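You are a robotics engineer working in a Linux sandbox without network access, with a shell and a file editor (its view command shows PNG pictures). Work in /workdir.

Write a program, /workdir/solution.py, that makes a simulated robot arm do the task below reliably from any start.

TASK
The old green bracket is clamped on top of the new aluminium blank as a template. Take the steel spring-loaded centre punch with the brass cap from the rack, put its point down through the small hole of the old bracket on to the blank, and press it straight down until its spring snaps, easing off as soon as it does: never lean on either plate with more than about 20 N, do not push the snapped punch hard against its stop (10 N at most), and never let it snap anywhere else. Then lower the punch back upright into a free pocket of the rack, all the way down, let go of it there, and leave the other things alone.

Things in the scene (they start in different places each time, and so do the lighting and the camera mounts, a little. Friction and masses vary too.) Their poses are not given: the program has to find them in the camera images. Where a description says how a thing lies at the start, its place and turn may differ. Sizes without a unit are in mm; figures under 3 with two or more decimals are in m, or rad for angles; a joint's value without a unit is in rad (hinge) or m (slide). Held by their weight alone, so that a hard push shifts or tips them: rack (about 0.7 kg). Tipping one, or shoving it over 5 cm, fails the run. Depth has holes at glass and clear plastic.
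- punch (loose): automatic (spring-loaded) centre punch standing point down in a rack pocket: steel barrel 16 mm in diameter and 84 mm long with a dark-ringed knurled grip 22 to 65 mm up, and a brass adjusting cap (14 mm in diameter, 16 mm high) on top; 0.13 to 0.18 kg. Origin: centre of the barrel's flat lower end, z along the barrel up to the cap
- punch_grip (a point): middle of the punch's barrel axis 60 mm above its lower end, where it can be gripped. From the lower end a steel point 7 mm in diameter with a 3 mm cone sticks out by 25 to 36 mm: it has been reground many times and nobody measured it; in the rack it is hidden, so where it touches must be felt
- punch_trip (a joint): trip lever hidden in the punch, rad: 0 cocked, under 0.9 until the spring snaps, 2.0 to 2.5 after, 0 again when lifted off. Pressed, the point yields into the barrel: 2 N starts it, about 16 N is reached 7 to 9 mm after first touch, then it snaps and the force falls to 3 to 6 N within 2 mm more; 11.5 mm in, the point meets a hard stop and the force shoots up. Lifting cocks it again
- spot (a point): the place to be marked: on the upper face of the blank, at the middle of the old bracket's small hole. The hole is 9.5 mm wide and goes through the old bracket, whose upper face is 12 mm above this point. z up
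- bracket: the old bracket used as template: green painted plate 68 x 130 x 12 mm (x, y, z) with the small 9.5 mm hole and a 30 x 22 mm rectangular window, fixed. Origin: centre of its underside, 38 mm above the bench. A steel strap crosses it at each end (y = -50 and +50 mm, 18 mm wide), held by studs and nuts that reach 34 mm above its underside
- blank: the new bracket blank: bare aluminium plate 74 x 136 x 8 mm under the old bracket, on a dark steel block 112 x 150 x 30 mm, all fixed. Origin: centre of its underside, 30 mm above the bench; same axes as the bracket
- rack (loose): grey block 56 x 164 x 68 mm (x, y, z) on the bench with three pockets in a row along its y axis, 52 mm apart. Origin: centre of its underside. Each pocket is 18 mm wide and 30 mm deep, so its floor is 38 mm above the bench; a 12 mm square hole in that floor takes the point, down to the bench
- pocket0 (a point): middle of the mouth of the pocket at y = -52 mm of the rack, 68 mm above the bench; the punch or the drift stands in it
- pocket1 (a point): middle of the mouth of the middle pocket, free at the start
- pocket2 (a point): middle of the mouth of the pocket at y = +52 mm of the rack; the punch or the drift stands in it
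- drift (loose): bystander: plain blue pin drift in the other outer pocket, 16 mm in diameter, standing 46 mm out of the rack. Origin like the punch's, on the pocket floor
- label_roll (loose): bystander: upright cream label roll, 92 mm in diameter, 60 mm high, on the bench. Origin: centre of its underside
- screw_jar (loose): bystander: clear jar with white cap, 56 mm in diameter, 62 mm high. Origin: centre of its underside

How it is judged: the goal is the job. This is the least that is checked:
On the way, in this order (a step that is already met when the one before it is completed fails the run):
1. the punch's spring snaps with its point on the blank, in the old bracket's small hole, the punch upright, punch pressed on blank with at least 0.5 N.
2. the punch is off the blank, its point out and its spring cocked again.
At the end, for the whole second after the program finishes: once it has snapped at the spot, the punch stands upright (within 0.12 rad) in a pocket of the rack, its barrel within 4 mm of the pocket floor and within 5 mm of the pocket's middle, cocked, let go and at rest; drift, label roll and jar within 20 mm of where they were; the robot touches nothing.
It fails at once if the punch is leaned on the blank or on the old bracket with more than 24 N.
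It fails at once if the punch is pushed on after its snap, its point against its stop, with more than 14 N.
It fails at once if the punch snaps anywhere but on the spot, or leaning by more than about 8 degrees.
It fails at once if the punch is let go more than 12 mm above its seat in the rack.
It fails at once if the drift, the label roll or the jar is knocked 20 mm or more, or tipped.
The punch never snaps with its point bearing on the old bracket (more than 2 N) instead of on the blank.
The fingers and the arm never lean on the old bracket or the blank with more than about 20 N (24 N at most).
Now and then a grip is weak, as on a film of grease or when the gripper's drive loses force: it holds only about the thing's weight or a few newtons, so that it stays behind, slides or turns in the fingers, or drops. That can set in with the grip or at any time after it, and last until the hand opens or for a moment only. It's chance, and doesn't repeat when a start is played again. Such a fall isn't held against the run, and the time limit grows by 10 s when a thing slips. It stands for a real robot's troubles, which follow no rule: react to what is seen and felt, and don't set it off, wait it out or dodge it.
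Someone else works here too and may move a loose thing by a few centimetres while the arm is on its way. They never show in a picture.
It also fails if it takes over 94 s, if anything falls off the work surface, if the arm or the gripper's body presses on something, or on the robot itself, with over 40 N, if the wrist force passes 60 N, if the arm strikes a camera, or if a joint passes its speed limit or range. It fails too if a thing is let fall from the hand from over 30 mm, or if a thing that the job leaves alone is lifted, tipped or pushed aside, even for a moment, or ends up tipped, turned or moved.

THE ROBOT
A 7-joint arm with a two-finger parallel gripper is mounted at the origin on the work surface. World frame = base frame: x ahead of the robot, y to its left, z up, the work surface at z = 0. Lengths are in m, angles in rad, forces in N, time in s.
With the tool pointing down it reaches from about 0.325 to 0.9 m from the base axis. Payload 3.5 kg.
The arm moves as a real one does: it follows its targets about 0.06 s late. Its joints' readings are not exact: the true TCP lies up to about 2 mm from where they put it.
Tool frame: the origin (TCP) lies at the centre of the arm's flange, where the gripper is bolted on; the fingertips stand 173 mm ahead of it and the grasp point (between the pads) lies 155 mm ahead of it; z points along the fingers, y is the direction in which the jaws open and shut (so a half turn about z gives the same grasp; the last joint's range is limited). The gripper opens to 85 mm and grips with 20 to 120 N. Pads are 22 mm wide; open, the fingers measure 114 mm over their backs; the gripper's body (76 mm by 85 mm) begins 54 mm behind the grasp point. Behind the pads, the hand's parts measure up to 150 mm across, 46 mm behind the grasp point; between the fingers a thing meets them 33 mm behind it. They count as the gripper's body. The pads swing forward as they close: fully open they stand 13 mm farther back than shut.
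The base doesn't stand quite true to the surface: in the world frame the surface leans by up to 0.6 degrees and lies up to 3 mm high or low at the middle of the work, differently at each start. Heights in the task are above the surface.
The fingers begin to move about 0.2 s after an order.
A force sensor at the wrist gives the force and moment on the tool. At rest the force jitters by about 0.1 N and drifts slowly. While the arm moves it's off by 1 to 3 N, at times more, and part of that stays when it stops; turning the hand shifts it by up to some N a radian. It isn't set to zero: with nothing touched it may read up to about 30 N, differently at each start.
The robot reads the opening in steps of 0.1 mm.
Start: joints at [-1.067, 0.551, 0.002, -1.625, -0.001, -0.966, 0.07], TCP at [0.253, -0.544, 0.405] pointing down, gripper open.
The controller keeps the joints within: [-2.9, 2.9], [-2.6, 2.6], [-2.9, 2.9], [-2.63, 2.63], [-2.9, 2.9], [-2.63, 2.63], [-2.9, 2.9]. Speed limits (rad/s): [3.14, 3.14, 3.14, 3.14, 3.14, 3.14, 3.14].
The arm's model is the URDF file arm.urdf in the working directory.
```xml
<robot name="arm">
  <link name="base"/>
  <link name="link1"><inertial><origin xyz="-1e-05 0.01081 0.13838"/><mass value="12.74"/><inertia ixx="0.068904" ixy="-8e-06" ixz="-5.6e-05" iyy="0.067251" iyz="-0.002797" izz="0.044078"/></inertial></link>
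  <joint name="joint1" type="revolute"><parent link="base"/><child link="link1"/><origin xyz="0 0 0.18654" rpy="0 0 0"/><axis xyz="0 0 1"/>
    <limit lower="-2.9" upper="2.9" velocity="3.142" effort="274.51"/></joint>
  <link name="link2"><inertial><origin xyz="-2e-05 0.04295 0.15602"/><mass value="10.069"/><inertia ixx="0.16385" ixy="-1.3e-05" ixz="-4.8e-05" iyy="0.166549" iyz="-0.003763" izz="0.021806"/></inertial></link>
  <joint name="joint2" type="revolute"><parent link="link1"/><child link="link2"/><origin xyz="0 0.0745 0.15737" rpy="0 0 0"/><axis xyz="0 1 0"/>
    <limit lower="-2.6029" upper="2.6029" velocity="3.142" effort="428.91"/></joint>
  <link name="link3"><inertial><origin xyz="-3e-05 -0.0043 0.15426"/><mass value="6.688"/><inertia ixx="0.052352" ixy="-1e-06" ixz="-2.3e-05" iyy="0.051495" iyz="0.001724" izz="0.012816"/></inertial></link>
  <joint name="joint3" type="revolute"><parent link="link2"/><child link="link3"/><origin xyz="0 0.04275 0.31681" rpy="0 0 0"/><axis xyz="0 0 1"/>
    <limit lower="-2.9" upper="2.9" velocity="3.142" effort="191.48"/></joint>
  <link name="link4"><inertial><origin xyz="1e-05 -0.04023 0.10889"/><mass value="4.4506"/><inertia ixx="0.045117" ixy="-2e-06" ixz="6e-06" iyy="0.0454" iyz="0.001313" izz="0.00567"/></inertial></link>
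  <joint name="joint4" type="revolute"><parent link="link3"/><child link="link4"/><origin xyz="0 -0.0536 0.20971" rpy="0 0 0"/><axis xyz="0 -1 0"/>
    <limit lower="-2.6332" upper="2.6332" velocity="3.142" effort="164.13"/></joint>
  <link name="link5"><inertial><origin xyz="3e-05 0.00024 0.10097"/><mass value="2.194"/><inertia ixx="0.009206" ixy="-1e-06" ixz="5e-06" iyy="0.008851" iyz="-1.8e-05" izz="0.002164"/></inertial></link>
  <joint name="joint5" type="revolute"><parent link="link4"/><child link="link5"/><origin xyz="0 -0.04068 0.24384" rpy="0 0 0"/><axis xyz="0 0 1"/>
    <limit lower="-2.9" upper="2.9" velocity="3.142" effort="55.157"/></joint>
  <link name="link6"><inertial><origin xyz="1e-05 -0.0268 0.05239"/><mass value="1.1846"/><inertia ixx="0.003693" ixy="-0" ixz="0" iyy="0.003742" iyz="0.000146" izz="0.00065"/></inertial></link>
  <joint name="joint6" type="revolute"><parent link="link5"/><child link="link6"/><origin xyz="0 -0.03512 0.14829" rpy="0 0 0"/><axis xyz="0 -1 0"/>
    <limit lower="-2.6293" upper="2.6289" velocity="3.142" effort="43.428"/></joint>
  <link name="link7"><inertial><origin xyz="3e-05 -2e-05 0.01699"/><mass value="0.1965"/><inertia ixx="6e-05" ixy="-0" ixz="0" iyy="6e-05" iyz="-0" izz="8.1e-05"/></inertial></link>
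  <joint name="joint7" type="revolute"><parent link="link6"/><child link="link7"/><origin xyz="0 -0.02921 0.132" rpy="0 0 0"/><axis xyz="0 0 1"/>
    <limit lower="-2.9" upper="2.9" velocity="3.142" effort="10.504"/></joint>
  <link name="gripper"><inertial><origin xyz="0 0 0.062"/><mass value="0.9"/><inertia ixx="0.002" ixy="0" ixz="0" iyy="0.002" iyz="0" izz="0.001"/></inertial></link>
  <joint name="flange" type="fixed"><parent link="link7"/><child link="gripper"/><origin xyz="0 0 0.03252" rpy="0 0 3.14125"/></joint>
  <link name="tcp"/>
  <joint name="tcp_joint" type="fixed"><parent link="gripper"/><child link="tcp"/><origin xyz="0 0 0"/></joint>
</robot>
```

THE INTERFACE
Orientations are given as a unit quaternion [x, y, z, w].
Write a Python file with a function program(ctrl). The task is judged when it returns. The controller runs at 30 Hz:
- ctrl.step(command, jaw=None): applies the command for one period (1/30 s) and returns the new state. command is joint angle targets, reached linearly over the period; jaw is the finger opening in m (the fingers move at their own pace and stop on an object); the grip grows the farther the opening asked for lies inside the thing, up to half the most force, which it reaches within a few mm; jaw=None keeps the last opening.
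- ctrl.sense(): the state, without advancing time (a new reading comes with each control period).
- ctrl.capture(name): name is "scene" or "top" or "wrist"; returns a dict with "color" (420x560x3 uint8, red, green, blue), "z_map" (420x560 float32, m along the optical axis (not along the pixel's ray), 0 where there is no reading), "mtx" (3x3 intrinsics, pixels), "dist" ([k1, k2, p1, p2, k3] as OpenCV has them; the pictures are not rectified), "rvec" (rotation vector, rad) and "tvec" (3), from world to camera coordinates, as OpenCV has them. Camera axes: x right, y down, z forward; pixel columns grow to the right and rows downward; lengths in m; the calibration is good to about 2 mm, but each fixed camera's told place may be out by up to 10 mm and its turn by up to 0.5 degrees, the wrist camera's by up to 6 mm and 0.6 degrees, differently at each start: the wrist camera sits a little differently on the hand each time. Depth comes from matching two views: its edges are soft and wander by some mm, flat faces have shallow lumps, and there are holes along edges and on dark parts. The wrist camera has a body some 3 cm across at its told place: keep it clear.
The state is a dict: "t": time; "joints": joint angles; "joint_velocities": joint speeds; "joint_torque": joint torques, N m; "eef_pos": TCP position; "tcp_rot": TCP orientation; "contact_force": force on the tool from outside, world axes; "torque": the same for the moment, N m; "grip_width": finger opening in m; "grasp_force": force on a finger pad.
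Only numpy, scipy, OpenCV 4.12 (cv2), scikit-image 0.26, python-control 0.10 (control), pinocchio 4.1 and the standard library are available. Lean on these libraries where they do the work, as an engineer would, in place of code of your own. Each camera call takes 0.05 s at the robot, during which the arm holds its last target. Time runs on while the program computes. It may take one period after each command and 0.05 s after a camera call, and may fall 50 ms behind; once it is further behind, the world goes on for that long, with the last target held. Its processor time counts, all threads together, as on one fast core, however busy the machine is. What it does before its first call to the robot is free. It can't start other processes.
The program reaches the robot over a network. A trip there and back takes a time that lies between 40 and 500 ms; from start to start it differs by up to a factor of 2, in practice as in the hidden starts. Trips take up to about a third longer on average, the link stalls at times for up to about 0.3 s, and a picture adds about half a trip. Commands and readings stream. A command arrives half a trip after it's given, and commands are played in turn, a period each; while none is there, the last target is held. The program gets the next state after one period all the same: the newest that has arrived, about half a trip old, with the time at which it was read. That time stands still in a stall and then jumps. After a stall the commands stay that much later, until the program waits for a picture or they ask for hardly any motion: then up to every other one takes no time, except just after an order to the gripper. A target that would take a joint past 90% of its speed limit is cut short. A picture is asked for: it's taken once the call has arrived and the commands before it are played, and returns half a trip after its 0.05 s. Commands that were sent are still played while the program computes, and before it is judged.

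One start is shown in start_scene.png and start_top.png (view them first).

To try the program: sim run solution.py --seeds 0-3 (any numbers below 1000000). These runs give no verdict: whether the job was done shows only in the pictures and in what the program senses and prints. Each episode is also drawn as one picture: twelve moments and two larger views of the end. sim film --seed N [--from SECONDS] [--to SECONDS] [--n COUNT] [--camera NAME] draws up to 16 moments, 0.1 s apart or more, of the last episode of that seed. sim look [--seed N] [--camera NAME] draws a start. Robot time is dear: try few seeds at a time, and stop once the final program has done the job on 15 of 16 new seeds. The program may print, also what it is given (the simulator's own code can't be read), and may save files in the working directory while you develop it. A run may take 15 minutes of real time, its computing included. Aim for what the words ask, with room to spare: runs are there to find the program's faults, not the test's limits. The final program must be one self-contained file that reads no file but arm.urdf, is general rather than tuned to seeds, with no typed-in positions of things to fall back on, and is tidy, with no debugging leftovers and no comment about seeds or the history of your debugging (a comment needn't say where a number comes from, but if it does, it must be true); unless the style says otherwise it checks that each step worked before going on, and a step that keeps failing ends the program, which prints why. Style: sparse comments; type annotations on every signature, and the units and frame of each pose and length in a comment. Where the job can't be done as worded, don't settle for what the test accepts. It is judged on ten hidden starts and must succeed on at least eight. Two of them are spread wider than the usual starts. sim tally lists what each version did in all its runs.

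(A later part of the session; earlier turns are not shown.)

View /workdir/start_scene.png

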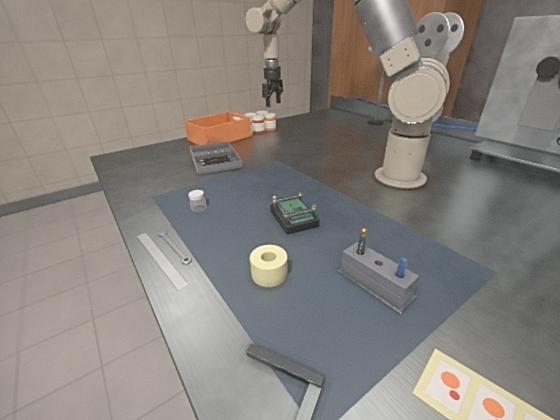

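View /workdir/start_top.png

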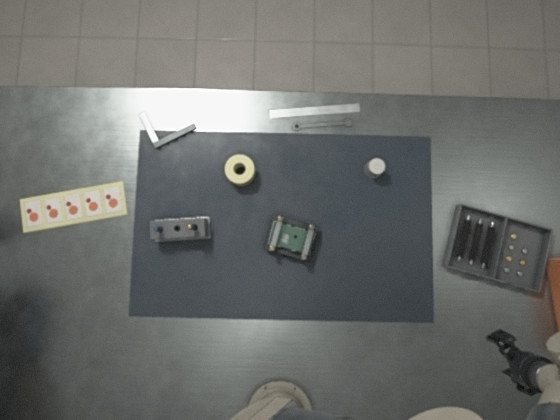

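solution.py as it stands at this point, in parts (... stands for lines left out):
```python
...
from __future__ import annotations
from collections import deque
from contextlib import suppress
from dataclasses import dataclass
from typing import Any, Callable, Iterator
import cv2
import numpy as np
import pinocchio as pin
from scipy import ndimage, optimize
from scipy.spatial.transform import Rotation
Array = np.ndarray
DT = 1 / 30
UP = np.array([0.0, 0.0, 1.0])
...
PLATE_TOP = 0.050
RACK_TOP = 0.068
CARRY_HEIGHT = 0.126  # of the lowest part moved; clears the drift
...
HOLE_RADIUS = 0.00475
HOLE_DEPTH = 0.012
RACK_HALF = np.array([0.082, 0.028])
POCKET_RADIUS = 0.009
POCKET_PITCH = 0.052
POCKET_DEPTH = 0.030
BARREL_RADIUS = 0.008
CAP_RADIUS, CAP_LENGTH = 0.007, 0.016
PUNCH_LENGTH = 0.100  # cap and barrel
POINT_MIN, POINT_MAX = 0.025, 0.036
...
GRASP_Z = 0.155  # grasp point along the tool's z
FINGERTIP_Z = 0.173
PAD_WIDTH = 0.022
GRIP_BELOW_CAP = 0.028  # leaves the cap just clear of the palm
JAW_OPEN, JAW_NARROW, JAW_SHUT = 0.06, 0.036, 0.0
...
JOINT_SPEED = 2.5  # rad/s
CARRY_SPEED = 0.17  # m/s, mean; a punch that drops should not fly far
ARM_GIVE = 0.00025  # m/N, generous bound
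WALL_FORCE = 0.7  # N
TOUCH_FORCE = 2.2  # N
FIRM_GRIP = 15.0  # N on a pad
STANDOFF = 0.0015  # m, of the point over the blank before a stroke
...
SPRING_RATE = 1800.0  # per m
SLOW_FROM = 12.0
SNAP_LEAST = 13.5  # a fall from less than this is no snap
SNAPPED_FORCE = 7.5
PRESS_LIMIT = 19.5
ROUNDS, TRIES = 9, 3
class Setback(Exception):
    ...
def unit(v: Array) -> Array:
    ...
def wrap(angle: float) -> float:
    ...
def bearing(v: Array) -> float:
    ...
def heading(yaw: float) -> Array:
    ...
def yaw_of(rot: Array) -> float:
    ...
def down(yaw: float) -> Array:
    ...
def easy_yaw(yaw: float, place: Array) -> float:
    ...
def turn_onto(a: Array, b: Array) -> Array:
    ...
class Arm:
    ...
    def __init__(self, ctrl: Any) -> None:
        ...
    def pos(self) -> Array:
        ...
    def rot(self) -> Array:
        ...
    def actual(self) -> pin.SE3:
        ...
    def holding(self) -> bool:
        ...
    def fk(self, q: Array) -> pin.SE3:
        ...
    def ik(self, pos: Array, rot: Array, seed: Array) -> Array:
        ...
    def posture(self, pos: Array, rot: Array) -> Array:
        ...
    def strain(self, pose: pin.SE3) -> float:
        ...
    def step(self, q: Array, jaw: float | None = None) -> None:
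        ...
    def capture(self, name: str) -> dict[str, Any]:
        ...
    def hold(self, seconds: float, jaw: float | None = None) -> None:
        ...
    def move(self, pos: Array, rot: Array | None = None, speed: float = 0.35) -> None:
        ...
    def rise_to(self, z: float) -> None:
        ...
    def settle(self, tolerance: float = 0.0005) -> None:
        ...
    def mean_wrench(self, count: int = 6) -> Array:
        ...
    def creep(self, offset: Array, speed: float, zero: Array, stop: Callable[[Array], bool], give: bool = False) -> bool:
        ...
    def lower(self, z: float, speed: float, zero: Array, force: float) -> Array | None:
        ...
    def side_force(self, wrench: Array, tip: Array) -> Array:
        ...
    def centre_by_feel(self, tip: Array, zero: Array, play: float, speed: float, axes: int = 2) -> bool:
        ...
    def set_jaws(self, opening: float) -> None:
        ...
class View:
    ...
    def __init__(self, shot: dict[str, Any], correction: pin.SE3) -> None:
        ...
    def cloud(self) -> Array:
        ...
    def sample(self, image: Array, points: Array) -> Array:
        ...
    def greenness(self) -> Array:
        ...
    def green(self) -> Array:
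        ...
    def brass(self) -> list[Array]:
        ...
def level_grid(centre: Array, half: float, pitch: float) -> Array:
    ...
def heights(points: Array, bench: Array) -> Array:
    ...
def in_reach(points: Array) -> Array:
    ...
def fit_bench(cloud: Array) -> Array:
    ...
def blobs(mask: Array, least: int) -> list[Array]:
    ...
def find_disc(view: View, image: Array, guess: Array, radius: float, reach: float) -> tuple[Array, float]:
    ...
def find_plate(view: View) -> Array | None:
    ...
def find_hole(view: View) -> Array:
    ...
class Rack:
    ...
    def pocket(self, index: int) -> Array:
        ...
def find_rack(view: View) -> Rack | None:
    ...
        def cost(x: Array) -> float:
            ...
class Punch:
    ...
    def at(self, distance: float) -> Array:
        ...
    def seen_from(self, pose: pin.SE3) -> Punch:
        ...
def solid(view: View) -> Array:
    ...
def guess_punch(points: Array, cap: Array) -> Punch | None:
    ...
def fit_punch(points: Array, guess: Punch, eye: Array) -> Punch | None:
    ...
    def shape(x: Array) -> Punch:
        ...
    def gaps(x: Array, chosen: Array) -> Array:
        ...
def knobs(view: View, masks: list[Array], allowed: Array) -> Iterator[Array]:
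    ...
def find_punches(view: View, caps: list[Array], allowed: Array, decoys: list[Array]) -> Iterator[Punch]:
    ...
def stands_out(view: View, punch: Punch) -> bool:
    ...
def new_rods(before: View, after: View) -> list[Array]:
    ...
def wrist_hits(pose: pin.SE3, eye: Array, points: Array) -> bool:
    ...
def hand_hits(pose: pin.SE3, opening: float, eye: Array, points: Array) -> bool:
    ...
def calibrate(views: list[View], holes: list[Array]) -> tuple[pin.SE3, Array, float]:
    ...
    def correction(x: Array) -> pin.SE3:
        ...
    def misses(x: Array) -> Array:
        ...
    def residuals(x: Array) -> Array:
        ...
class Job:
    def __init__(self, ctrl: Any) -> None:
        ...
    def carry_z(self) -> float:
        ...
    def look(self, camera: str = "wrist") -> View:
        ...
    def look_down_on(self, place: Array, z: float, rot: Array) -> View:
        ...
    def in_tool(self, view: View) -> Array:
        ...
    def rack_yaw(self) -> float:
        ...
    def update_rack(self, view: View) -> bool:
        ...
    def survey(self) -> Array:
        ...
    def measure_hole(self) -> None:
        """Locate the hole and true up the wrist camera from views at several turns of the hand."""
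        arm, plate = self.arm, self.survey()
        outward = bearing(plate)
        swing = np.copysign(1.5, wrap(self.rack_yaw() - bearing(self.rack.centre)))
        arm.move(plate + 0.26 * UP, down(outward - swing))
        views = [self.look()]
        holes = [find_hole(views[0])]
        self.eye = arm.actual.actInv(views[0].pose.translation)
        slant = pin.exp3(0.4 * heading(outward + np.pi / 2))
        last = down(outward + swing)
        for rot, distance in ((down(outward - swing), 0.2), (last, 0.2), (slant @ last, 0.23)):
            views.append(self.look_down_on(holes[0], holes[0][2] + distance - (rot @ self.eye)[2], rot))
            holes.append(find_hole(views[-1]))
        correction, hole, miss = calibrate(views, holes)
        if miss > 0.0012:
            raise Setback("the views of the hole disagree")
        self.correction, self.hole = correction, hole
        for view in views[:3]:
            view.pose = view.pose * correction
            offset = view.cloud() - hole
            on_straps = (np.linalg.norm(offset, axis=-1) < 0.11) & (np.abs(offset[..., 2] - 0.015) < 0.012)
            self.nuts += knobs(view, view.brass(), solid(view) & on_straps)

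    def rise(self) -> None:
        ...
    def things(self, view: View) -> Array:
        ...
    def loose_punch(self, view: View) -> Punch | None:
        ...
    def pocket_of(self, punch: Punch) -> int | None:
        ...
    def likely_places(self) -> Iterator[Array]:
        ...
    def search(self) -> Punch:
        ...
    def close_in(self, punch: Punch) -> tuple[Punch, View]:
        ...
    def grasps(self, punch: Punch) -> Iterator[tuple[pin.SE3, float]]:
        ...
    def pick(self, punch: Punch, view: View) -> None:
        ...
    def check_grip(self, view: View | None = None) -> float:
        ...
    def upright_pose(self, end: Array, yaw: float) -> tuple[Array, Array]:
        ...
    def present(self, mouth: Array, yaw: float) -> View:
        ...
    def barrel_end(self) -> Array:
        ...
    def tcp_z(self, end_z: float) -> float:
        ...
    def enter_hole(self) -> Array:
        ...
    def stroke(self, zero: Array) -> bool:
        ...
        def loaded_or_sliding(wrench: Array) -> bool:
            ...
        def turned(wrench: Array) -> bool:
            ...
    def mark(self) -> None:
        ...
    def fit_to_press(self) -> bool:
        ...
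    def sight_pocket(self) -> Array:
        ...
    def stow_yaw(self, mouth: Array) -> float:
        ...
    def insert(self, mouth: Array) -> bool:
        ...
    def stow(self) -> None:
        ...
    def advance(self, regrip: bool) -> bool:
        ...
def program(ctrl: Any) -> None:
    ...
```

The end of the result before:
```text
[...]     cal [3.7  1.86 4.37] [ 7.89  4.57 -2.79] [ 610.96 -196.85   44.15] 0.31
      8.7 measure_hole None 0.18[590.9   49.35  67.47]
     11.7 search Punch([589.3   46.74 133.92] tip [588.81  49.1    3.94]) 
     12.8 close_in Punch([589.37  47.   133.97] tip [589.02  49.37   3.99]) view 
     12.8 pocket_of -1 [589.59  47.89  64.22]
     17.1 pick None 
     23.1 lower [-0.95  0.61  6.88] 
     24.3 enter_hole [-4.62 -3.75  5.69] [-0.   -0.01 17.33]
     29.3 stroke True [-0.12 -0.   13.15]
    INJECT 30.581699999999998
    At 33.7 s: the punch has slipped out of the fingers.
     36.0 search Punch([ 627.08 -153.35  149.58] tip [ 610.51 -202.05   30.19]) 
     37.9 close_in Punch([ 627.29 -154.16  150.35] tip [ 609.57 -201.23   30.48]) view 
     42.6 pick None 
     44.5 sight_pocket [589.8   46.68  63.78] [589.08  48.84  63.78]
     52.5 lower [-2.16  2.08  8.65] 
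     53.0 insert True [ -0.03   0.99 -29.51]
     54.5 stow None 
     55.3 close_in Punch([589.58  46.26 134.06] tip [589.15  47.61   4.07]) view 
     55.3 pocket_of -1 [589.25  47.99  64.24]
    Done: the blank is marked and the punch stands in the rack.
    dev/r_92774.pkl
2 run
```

```bash
cd /workdir; python - <<'E'
s=open('solution.py').read()
a="        slant = pin.exp3(0.4 * heading(outward + np.pi / 2))\n"
assert a in s
s=s.replace(a,"        lean = 0.4 if np.linalg.norm(plate[:2]) < 0.7 else -0.35  # shows the camera's offset along the tool\n        slant = pin.exp3(lean * heading(outward + np.pi / 2))\n")
open('solution.py','w').write(s)
E
cat > dev/t6.py <<'E'
import sys;sys.path.insert(0,'.')
from solution import *
class C:
    def __init__(s): s.q=np.array([-1.067,.551,.002,-1.625,0,-.966,.07]);s.t=0;s.v=0;s.m=9
    def sense(s): return dict(t=s.t,joints=s.q,contact_force=np.zeros(3),torque=np.zeros(3),grip_width=.08,grasp_force=0)
    def step(s,q,j): s.v=max(s.v,abs(q-s.q).max()*30);s.m=min(s.m,abs(q[5]));s.q=q;s.t+=DT;return s.sense()
rng=np.random.default_rng(0);eye=np.array([.069,.02,.03]);o=[]
for k in range(150):
    h=np.r_[rng.uniform(.34,.74),rng.uniform(-.4,.05),.05];p=np.r_[rng.uniform(.33,.72),rng.uniform(-.05,.45),.068]
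    if k%3==0:h[1]*=-1;p[1]*=-1
    c=C();a=Arm(c);y=easy_yaw(rng.uniform(-3.2,3.2),p);ow=bearing(h);sw=np.copysign(1.5,wrap(y-bearing(p)))
    try:
        a.move(h+.26*UP,down(ow-sw));sl=pin.exp3((.4 if np.linalg.norm(h[:2])<.7 else -.35)*heading(ow+np.pi/2))
        for R,d in((down(ow-sw),.2),(down(ow+sw),.2),(sl@down(ow+sw),.23)):a.move(h+d*UP-R@eye,R)
        a.rise_to(.32);a.move(p+.28*UP,down(y));a.move(p+.2*UP);a.rise_to(.39)
        a.move(np.r_[h[:2],.39],down(easy_yaw(y-bearing(p)+ow,h)));a.move(h+.23*UP);a.rise_to(.39)
        a.move(np.r_[(p-down(y)@eye)[:2],.39],down(y));a.move(p+.27*UP,down(y));o.append((c.v,c.m,c.t))
    except Setback as e: print(h,p,e)
print(np.min(o,0),np.max(o,0))
E
python dev/t6.py; awk 'length>120{print FILENAME": "FNR}' solution.py; sed -n 1,62p solution.py; sed -n '/^class Job/,$p' solution.py
```

```text
[ 2.32860962  0.2746927  14.06666667] [ 2.35879932  0.82881952 19.63333333]
solution.py: 226
solution.py: 529
solution.py: 911
"""Centre-punch the blank through the old bracket's small hole, then rack the punch.

Lengths are in m, angles in rad, forces in N and times in s. Points and poses are in the
world frame unless a comment names another; a "height" is measured from the bench.
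"""
from __future__ import annotations

from collections import deque
from contextlib import suppress
from dataclasses import dataclass
from typing import Any, Callable, Iterator

import cv2
import numpy as np
import pinocchio as pin
from scipy import ndimage, optimize
from scipy.spatial.transform import Rotation

Array = np.ndarray
DT = 1 / 30
UP = np.array([0.0, 0.0, 1.0])

# Heights above the bench, m
PLATE_TOP = 0.050
RACK_TOP = 0.068
CARRY_HEIGHT = 0.126  # of the lowest part moved; clears the drift
# Sizes of the things, m
HOLE_RADIUS = 0.00475
HOLE_DEPTH = 0.012
RACK_HALF = np.array([0.082, 0.028])
POCKET_RADIUS = 0.009
POCKET_PITCH = 0.052
POCKET_DEPTH = 0.030
BARREL_RADIUS = 0.008
CAP_RADIUS, CAP_LENGTH = 0.007, 0.016
PUNCH_LENGTH = 0.100  # cap and barrel
POINT_MIN, POINT_MAX = 0.025, 0.036
# The hand, m
GRASP_Z = 0.155  # grasp point along the tool's z
FINGERTIP_Z = 0.173
PAD_WIDTH = 0.022
GRIP_BELOW_CAP = 0.028  # leaves the cap just clear of the palm
JAW_OPEN, JAW_NARROW, JAW_SHUT = 0.06, 0.036, 0.0
# The arm
JOINT_SPEED = 2.5  # rad/s
CARRY_SPEED = 0.17  # m/s, mean; a punch that drops should not fly far
ARM_GIVE = 0.00025  # m/N, generous bound
WALL_FORCE = 0.7  # N
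TOUCH_FORCE = 2.2  # N
FIRM_GRIP = 15.0  # N on a pad
STANDOFF = 0.0015  # m, of the point over the blank before a stroke
# The punch's spring, N
SPRING_RATE = 1800.0  # per m
SLOW_FROM = 12.0
SNAP_LEAST = 13.5  # a fall from less than this is no snap
SNAPPED_FORCE = 7.5
PRESS_LIMIT = 19.5

ROUNDS, TRIES = 9, 3


class Setback(Exception):
class Job:
    def __init__(self, ctrl: Any) -> None:
        self.arm = Arm(ctrl)
        self.correction = pin.SE3.Identity()  # of the wrist camera's told pose, camera frame, m
        self.eye = np.zeros(3)  # wrist camera, tool frame, m
        self.hole: Array | None = None  # middle of the small hole's mouth, world, m
        self.nuts: list[Array] = []  # world, m
        self.rack: Rack | None = None
        self.home = 1  # the punch's pocket, in pitches along rack.along
        self.grip: Punch | None = None  # the held punch, tool frame, m
        self.stray: Array | None = None  # where to look for a punch not in the rack, world, m
        self.placed: Punch | None = None  # the punch as it was just let go, world, m
        self.at_start: dict[str, View] = {}
        self.touch_z = -np.inf  # of the barrel's end when the point meets the blank, world, m
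        self.marked = False

    @property
    def carry_z(self) -> float:
        """World z (m) above which nothing is in the way."""
        return self.rack.centre[2] - RACK_TOP + CARRY_HEIGHT

    def look(self, camera: str = "wrist") -> View:
        if camera != "wrist":
            return View(self.arm.capture(camera), pin.SE3.Identity())
        self.arm.settle()
        return View(self.arm.capture(camera), self.correction)

    def look_down_on(self, place: Array, z: float, rot: Array) -> View:
        """Wrist picture from straight above place, with the TCP at z (world, m)."""
        self.arm.move(np.r_[(place - rot @ self.eye)[:2], z], rot)
        return self.look()

    def in_tool(self, view: View) -> Array:
        """The picture's points in the tool frame (m)."""
        tool = self.arm.actual
        return (view.cloud() - tool.translation) @ tool.rotation

    def rack_yaw(self) -> float:
        """Tool yaw at the punch's pocket that puts the camera over the rack."""
        return easy_yaw(bearing(-(self.home or 1) * self.rack.along), self.rack.pocket(self.home))

    def update_rack(self, view: View) -> bool:
        rack = find_rack(view)
        if rack and self.rack and rack.along @ self.rack.along < 0:
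            rack.along = -rack.along
        self.rack = rack or self.rack
        return rack is not None

    def survey(self) -> Array:
        """Find the rack roughly, and return the old bracket's rough place (world, m)."""
        plate = None
        for camera in ("top", "scene"):
            view = self.at_start[camera] = self.look(camera)
            plate = find_plate(view) if plate is None else plate
            if self.rack is None and self.update_rack(view):
                cloud = view.cloud()
                around = {i: np.linalg.norm((cloud - self.rack.pocket(i))[..., :2], axis=-1) < 0.02 for i in (-1, 1)}
                self.home = max(around, key=lambda i: cloud[around[i], 2].max(initial=0))
        if plate is None or self.rack is None:
            raise Setback("the fixed cameras do not show both the old bracket and the rack")
        return plate

    def measure_hole(self) -> None:
        """Locate the hole and true up the wrist camera from views at several turns of the hand."""
        arm, plate = self.arm, self.survey()
        outward = bearing(plate)
        swing = np.copysign(1.5, wrap(self.rack_yaw() - bearing(self.rack.centre)))
        arm.move(plate + 0.26 * UP, down(outward - swing))
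        views = [self.look()]
        holes = [find_hole(views[0])]
        self.eye = arm.actual.actInv(views[0].pose.translation)
        lean = 0.4 if np.linalg.norm(plate[:2]) < 0.7 else -0.35  # shows the camera's offset along the tool
        slant = pin.exp3(lean * heading(outward + np.pi / 2))
        last = down(outward + swing)
        for rot, distance in ((down(outward - swing), 0.2), (last, 0.2), (slant @ last, 0.23)):
            views.append(self.look_down_on(holes[0], holes[0][2] + distance - (rot @ self.eye)[2], rot))
            holes.append(find_hole(views[-1]))
        correction, hole, miss = calibrate(views, holes)
        if miss > 0.0012:
            raise Setback("the views of the hole disagree")
        self.correction, self.hole = correction, hole
        for view in views[:3]:
            view.pose = view.pose * correction
            offset = view.cloud() - hole
            on_straps = (np.linalg.norm(offset, axis=-1) < 0.11) & (np.abs(offset[..., 2] - 0.015) < 0.012)
            self.nuts += knobs(view, view.brass(), solid(view) & on_straps)

    def rise(self) -> None:
        """Lift the fingers, and the punch if it is held, clear of everything however the hand turns."""
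        reach = np.linalg.norm(self.grip.at(PUNCH_LENGTH + POINT_MAX)) if self.grip else 0.0
        self.arm.rise_to(self.carry_z + max(reach, FINGERTIP_Z + 0.02))

    def things(self, view: View) -> Array:
        """Pixels of a wrist picture that show neither the bench nor the hand."""
        cloud = view.cloud()
        return (self.in_tool(view)[..., 2] > FINGERTIP_Z + 0.003) & (heights(cloud, fit_bench(cloud)) > 0.005)

    def loose_punch(self, view: View) -> Punch | None:
        cloud = view.cloud()
        tall = np.abs(heights(cloud, fit_bench(cloud)) - (RACK_TOP - POCKET_DEPTH + PUNCH_LENGTH)) < 0.014
        shapes = find_punches(view, view.brass() + [tall], self.things(view), self.nuts)
        return next((punch for punch in shapes if stands_out(view, punch)), None)

    def pocket_of(self, punch: Punch) -> int | None:
        """The pocket in which a punch (world, m) is seated, if any."""
        for index in (-1, 0, 1):
            off = punch.at(PUNCH_LENGTH - POCKET_DEPTH) - self.rack.pocket(index)
            if np.linalg.norm(off[:2]) < 0.007 and abs(off[2]) < 0.0035 and punch.axis[2] < -np.cos(0.12):
                return index
        return None

    def likely_places(self) -> Iterator[Array]:
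        """Where a punch that is not in its pocket may be (world, m)."""
        first = self.rack.centre if self.stray is None else self.stray
        yield first
        for camera, before in self.at_start.items():
            yield from new_rods(before, self.look(camera))
        yield from (self.rack.centre, self.hole)
        for out, turn in ((0.12, -0.35), (-0.12, -0.35), (-0.12, 0.35), (0.12, 0.35)):
            yield (np.linalg.norm(first[:2]) + out) * heading(bearing(first) + turn)

    def search(self) -> Punch:
        """Find the punch (world, m) with the wrist camera."""
        arm = self.arm
        if self.stray is None:
            arm.move(self.rack.pocket(self.home) + 0.28 * UP, down(self.rack_yaw()))
            if punch := self.loose_punch(self.look()):
                return punch
        for place in self.likely_places():
            above = np.clip(np.linalg.norm(place[:2]), 0.38, 0.75) * heading(bearing(place))
            arm.move(above + (self.carry_z + 0.28) * UP, down(easy_yaw(yaw_of(arm.rot), above)))
            if punch := self.loose_punch(self.look()):
                self.stray = punch.top
                return punch
        raise Setback("the punch is nowhere to be seen")

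    def close_in(self, punch: Punch) -> tuple[Punch, View]:
        """Hover over the punch (world, m) until two looks agree on where it is."""
        arm = self.arm
        for _ in range(5):
            if punch.axis[2] < -0.8:
                rot = turn_onto(-UP, punch.axis) @ down(easy_yaw(self.rack_yaw(), punch.top))
                arm.move(punch.at(-FINGERTIP_Z - 0.015), rot)
            else:
                middle = punch.at(PUNCH_LENGTH / 2)
                z = self.carry_z + FINGERTIP_Z + 0.01
                arm.move(np.r_[middle[:2], z], down(easy_yaw(bearing(punch.axis), middle)))
            view = self.look()
            before, punch = punch, self.loose_punch(view)
            if punch is None:
                raise Setback("the punch is no longer where it was seen")
            if np.linalg.norm(punch.top - before.top) < 0.004:
                return punch, view
        raise Setback("the punch keeps moving")

    def grasps(self, punch: Punch) -> Iterator[tuple[pin.SE3, float]]:
        """TCP poses (world, m) and jaw openings (m) for gripping the punch, the best first."""
        if punch.axis[2] < -0.8:
            rot = turn_onto(self.arm.rot[:, 2], punch.axis) @ self.arm.rot
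            for opening in (JAW_OPEN, JAW_NARROW):
                yield pin.SE3(rot, punch.at(GRIP_BELOW_CAP - GRASP_Z)), opening
            return
        # A fallen punch is taken aslant, so that the opposite slant stands it up
        across = unit(np.cross(punch.axis, UP))
        for slant, camera_side in ((0.8, 1), (0.95, 1), (0.65, 1), (1.25, -1), (np.pi / 2, -1), (1.15, 1), (1.35, 1)):
            forward = np.cos(slant) * punch.axis + np.sin(slant) * np.cross(punch.axis, across)
            rot = np.column_stack([camera_side * np.cross(across, forward), camera_side * across, forward])
            sink = 0.0048 - PAD_WIDTH / 2 * abs(rot[2, 0])  # m; keeps the pads' lowest edge off the bench
            for distance in (0.038, 0.046, 0.03):
                yield pin.SE3(rot, punch.at(distance) - sink * UP - FINGERTIP_Z * forward), JAW_NARROW

    def pick(self, punch: Punch, view: View) -> None:
        arm = self.arm
        things = view.cloud()[solid(view) & self.things(view)]
        for pose, opening in self.grasps(punch):
            if not hand_hits(pose, opening, self.eye, things) and arm.strain(pose) < np.inf:
                break
        else:
            raise Setback("the punch lies where the hand cannot get at it")
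        standing = punch.axis[2] < -0.8
        if abs(arm.state["grip_width"] - opening) > 0.003:
            arm.set_jaws(opening)
        if standing:
            arm.move(pose.translation, pose.rotation, speed=0.06)
            arm.settle()
        else:
            ready = pose.act(-0.04 * UP)
            arm.move(np.r_[ready[:2], max(ready[2], arm.pos[2] - 0.03)], pose.rotation)
            arm.move(ready)
            arm.move(pose.translation + 0.005 * UP)
            arm.settle()
            if arm.lower(pose.translation[2], 0.006, arm.mean_wrench(), 4.0) is not None:
                arm.move(arm.actual.translation + 0.003 * UP)
        arm.set_jaws(JAW_SHUT)
        if not arm.holding or arm.state["grasp_force"] < FIRM_GRIP:
            arm.set_jaws(opening)
            self.placed = punch
            raise Setback("the fingers got no firm hold of the punch")
        self.grip = punch.seen_from(arm.actual)
        out, depth = -punch.axis if standing else UP, self.grip.top[2]
        arm.move(arm.pos + 0.015 * out)
        if standing:
            self.check_grip()
            slide = self.grip.top[2] - depth
            if slide > 0.0025:
                arm.lower(pose.translation[2] + slide, 0.006, arm.mean_wrench(), 3.0)
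                arm.set_jaws(opening)
                self.placed = punch
                raise Setback("the punch slides in the fingers")
            if out[2] < np.cos(0.04):
                arm.move(arm.pos + 0.025 * out)
        self.rise()
        if not arm.holding:
            raise Setback("the punch stayed behind")

    def check_grip(self, view: View | None = None) -> float:
        """Measure the punch in the hand anew; return how far (m) its barrel's end has shifted."""
        for _ in range(3):
            view = view or self.look()
            if not self.arm.holding:
                raise Setback("the punch has slipped out of the fingers")
            tool, points = self.arm.actual, self.in_tool(view)
            between = (np.abs(points[..., 1]) < 0.0062) & (np.linalg.norm(points - GRASP_Z * UP, axis=-1) < 0.11)
            found = next(find_punches(view, view.brass(), between, self.nuts), None)
            grip = found.seen_from(tool) if found else fit_punch(points[between & solid(view)], self.grip, self.eye)
            if grip:
                grip = Punch(grip.top * [1, 0, 1], unit(grip.axis * [1, 0, 1]))  # the pads centre it
                shift = np.linalg.norm(grip.at(PUNCH_LENGTH) - self.grip.at(PUNCH_LENGTH))
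                self.grip = grip
                return float(shift)
            view = None
        raise Setback("the punch cannot be made out between the fingers")

    def upright_pose(self, end: Array, yaw: float) -> tuple[Array, Array]:
        """TCP position and rotation that stand the held punch with its barrel's end at `end` (world, m)."""
        rot = down(yaw) @ turn_onto(self.grip.axis, UP)
        return end - rot @ self.grip.at(PUNCH_LENGTH), rot

    def present(self, mouth: Array, yaw: float) -> View:
        """Stand the held punch just above a mouth (world, m), allowing for any slip on the way."""
        end = mouth + (POINT_MAX + 0.005) * UP
        pos, rot = self.upright_pose(end, yaw)
        if np.linalg.norm((pos - self.arm.pos)[:2]) > 0.09 or rot[2, 2] > -np.cos(0.2):
            self.arm.move(np.r_[pos[:2], max(pos[2], self.arm.pos[2])], rot)
            self.check_grip()
        for _ in range(3):
            self.arm.move(*self.upright_pose(end, yaw))
            view = self.look()
            self.check_grip(view)
            if np.linalg.norm((self.barrel_end() - end)[:2]) < 0.0007:
                break
        return view

    def barrel_end(self) -> Array:
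        """Lower end of the held punch's barrel at the commanded pose (world, m)."""
        return self.arm.pose.act(self.grip.at(PUNCH_LENGTH))

    def tcp_z(self, end_z: float) -> float:
        """TCP z that puts the held barrel's end at end_z (world, m)."""
        return self.arm.pos[2] + end_z - self.barrel_end()[2]

    def enter_hole(self) -> Array:
        """Bring the point to the blank inside the hole; return the wrench read with nothing touched."""
        arm, aim, face = self.arm, self.hole, self.hole[2]
        yaw = easy_yaw(yaw_of(arm.rot) - bearing(arm.pos) + bearing(aim), aim)
        self.rise()
        for attempt in range(4):
            self.present(aim, yaw)
            if not self.fit_to_press():
                raise Setback("the grip is too poor to press with")
            zero = arm.mean_wrench()
            deepest = self.tcp_z(face + 0.003)
            wrench = arm.lower(deepest, 0.012, zero, TOUCH_FORCE)
            if wrench is None:
                self.check_grip()
                raise Setback("the point met nothing where the blank should be")
            touch = arm.actual.translation[2] + max(0.0, wrench[2] - 2) / SPRING_RATE
            arm.move(np.r_[arm.pos[:2], touch + STANDOFF])
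            self.check_grip()
            touch_z = self.barrel_end()[2] - STANDOFF
            # A long point on the blank and a short one on the bracket touch at about the same height
            surely_in = touch_z < max(face + POINT_MIN - 0.0045, self.touch_z + 0.003)
            tip = self.barrel_end() - POINT_MIN * UP
            rubbing = np.linalg.norm(arm.side_force(arm.mean_wrench() - zero, tip)) > WALL_FORCE
            axes = 2 if rubbing or attempt else 1
            if (surely_in and not rubbing) or arm.centre_by_feel(tip, zero, 0.004, 0.003, axes):
                self.touch_z = touch_z
                return zero
            pushed = np.r_[wrench[:2], 0]
            aim = aim + 0.0015 * unit(pushed) if np.linalg.norm(pushed) > 1 else self.hole + 0.002 * heading(2.1 * attempt)
            arm.rise_to(self.tcp_z(face + POINT_MAX + 0.005))
        raise Setback("the point does not find the hole")

    def stroke(self, zero: Array) -> bool:
        """Press from just above the blank; True if the force fell as it does at the snap."""
        arm, peak = self.arm, 0.0
        gained, gained_at = 0.0, arm.pos[2] - STANDOFF

        def loaded_or_sliding(wrench: Array) -> bool:
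            nonlocal peak, gained, gained_at
            peak, z = max(peak, wrench[2]), arm.state["eef_pos"][2]
            if peak > gained + 1.5:
                gained, gained_at = peak, z
            return peak > SLOW_FROM or gained_at - z > 0.0025

        def turned(wrench: Array) -> bool:
            nonlocal peak
            peak = max(peak, wrench[2])
            return peak > PRESS_LIMIT or wrench[2] < peak - 2.5

        arm.creep(-0.0105 * UP, 0.005, zero, loaded_or_sliding)
        if peak <= SLOW_FROM or not arm.creep(-0.006 * UP, 0.0014, zero, turned):
            return False
        if not SNAP_LEAST < peak <= PRESS_LIMIT:
            return False
        arm.creep(-0.001 * UP, 0.0006, zero, lambda w: w[2] < SNAPPED_FORCE)
        return bool(arm.wrenches[-1][2] - zero[2] < peak - 6)

    def mark(self) -> None:
        arm, zero = self.arm, self.enter_hole()
        for _ in range(2):
            start = np.r_[arm.pos[:2], self.tcp_z(self.touch_z + STANDOFF)]
            if abs(start[2] - arm.pos[2]) > 0.0005:
                arm.move(start)
            self.marked = self.stroke(zero)
            arm.move(start, speed=0.018)
            if self.check_grip() > 0.003:  # a slip in the fingers also makes the force fall
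                self.marked = False
            if self.marked:
                return
            leaning = (arm.rot @ self.grip.axis)[2] > -np.cos(0.03)
            if leaning or not self.fit_to_press():
                break
        raise Setback("the spring did not snap")

    def fit_to_press(self) -> bool:
        slide = self.grip.top[2] - (GRASP_Z - GRIP_BELOW_CAP)
        firm = self.arm.state["grasp_force"] > FIRM_GRIP
        return bool(firm and self.grip.axis[2] > np.cos(0.2) and -0.012 < slide < 0.018)

    def sight_pocket(self) -> Array:
        """Middle of the mouth of the punch's pocket (world, m), seen from straight above."""
        for _ in range(4):
            before = self.rack.pocket(self.home)
            self.rise()
            view = self.look_down_on(before, self.arm.pos[2], down(self.rack_yaw()))
            self.check_grip(view)
            if self.update_rack(view):
                guess = self.rack.pocket(self.home)
                mouth, score = find_disc(view, view.color.mean(-1), guess, POCKET_RADIUS, 0.006)
                if np.linalg.norm(guess - before) < 0.015:
                    return mouth if score > 0.5 else guess
            elif not self.update_rack(self.look("scene")):
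                self.update_rack(self.look("top"))
        raise Setback("the rack's pocket is not to be seen")

    def stow_yaw(self, mouth: Array) -> float:
        """Tool yaw at the pocket's mouth (world, m); a slanted hand leans away from the drift."""
        if self.grip.axis[2] > np.cos(0.3):
            return self.rack_yaw()
        cloud = self.at_start["top"].cloud()
        height = heights(cloud, fit_bench(cloud))
        things = cloud[(height > 0.025) & (height < 0.25)]
        costs = {}
        for yaw in np.linspace(-np.pi, np.pi, 16, endpoint=False):
            pos, rot = self.upright_pose(mouth - POCKET_DEPTH * UP, yaw)
            if rot[:, 2] @ self.rack.along * self.home < 0.15 and not wrist_hits(pin.SE3(rot, pos), self.eye, things):
                costs[yaw] = self.arm.strain(pin.SE3(rot, pos))
        if min(costs.values(), default=np.inf) == np.inf:
            raise Setback("the punch cannot be stood up over the rack")
        return min(costs, key=costs.get)

    def insert(self, mouth: Array) -> bool:
        """Lower the presented punch through a pocket's mouth (world, m); True once it is on the floor."""
        arm = self.arm
        zero = arm.mean_wrench()
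        for _ in range(3):
            clear = arm.pose.act(FINGERTIP_Z * UP)[2] - PAD_WIDTH / 2 * abs(arm.rot[2, 0]) - self.barrel_end()[2]
            depth = min(POCKET_DEPTH, clear - 0.001)
            # The barrel's end over the mouth (m) and the speed (m/s): slow where anything may touch
            legs = ((0.003, 0.022), (-0.002, 0.005), (0.002 - depth, 0.015), (-0.01 - depth, 0.003))
            if all(arm.lower(self.tcp_z(mouth[2] + level), speed, zero, 2.8) is None for level, speed in legs):
                self.check_grip()
                if self.barrel_end()[2] > mouth[2] - POCKET_DEPTH + 0.003:
                    break
            arm.move(np.r_[arm.pos[:2], arm.actual.translation[2] + 0.0002])
            self.check_grip()
            if self.barrel_end()[2] < mouth[2] - max(depth, POCKET_DEPTH - 0.005) + 0.0035:
                return True
            arm.rise_to(max(arm.pos[2] + 0.004, self.tcp_z(mouth[2] + 0.012)))
            if self.barrel_end()[2] > mouth[2] + 0.02 or not arm.centre_by_feel(mouth, zero, 0.011, 0.006):
                break
        return False

    def stow(self) -> None:
        arm = self.arm
        mouth = self.sight_pocket()
        before = self.rack
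        view = self.present(mouth, self.stow_yaw(mouth))
        upright = self.grip.axis[2] > np.cos(0.3)
        if upright and self.update_rack(view):
            if np.linalg.norm(self.rack.pocket(self.home) - before.pocket(self.home)) > 0.005:
                raise Setback("the rack has moved")
        if not self.insert(mouth):
            raise Setback("the punch does not go down into its pocket")
        arm.set_jaws(JAW_OPEN if upright else JAW_NARROW)
        if arm.holding:
            raise Setback("the fingers did not open")
        self.placed, self.grip, self.stray = Punch(mouth + (PUNCH_LENGTH - POCKET_DEPTH) * UP, -UP), None, None
        arm.move(arm.pose.act(-0.06 * UP), speed=0.07)

    def advance(self, regrip: bool) -> bool:
        """Go on from wherever the job stands; True once it is seen to be done."""
        arm = self.arm
        if self.hole is None:
            self.measure_hole()
        if self.grip and not arm.holding:
            self.grip, self.stray = None, arm.last_held
        if self.grip is None:
            regrip = False
            self.rise()
            arm.step(arm.q, JAW_OPEN)
            expected, self.placed = self.placed, None
            punch, view = self.close_in(expected or self.search())
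            pocket = self.pocket_of(punch) if self.update_rack(view) else None
            if pocket is not None:
                if self.marked:
                    return True
                self.home = pocket
            self.pick(punch, view)
        if not (self.marked or regrip) and self.fit_to_press():
            self.mark()
        self.stow()
        return False


def program(ctrl: Any) -> None:
    cv2.setNumThreads(1)
    job, trouble, troubles = Job(ctrl), "", []
    for _ in range(ROUNDS):
        try:
            if job.advance(regrip=bool(trouble)):
                print("Done: the blank is marked and the punch stands in the rack.")
                return
            trouble = ""
        except Setback as setback:
            trouble = str(setback)
            troubles.append(trouble)
            print(f"At {job.arm.state['t']:.1f} s: {trouble}.")
            if troubles.count(trouble) == TRIES:
                break
    print(f"Giving up: {trouble or 'the punch was not seen standing in the rack'}.")
```

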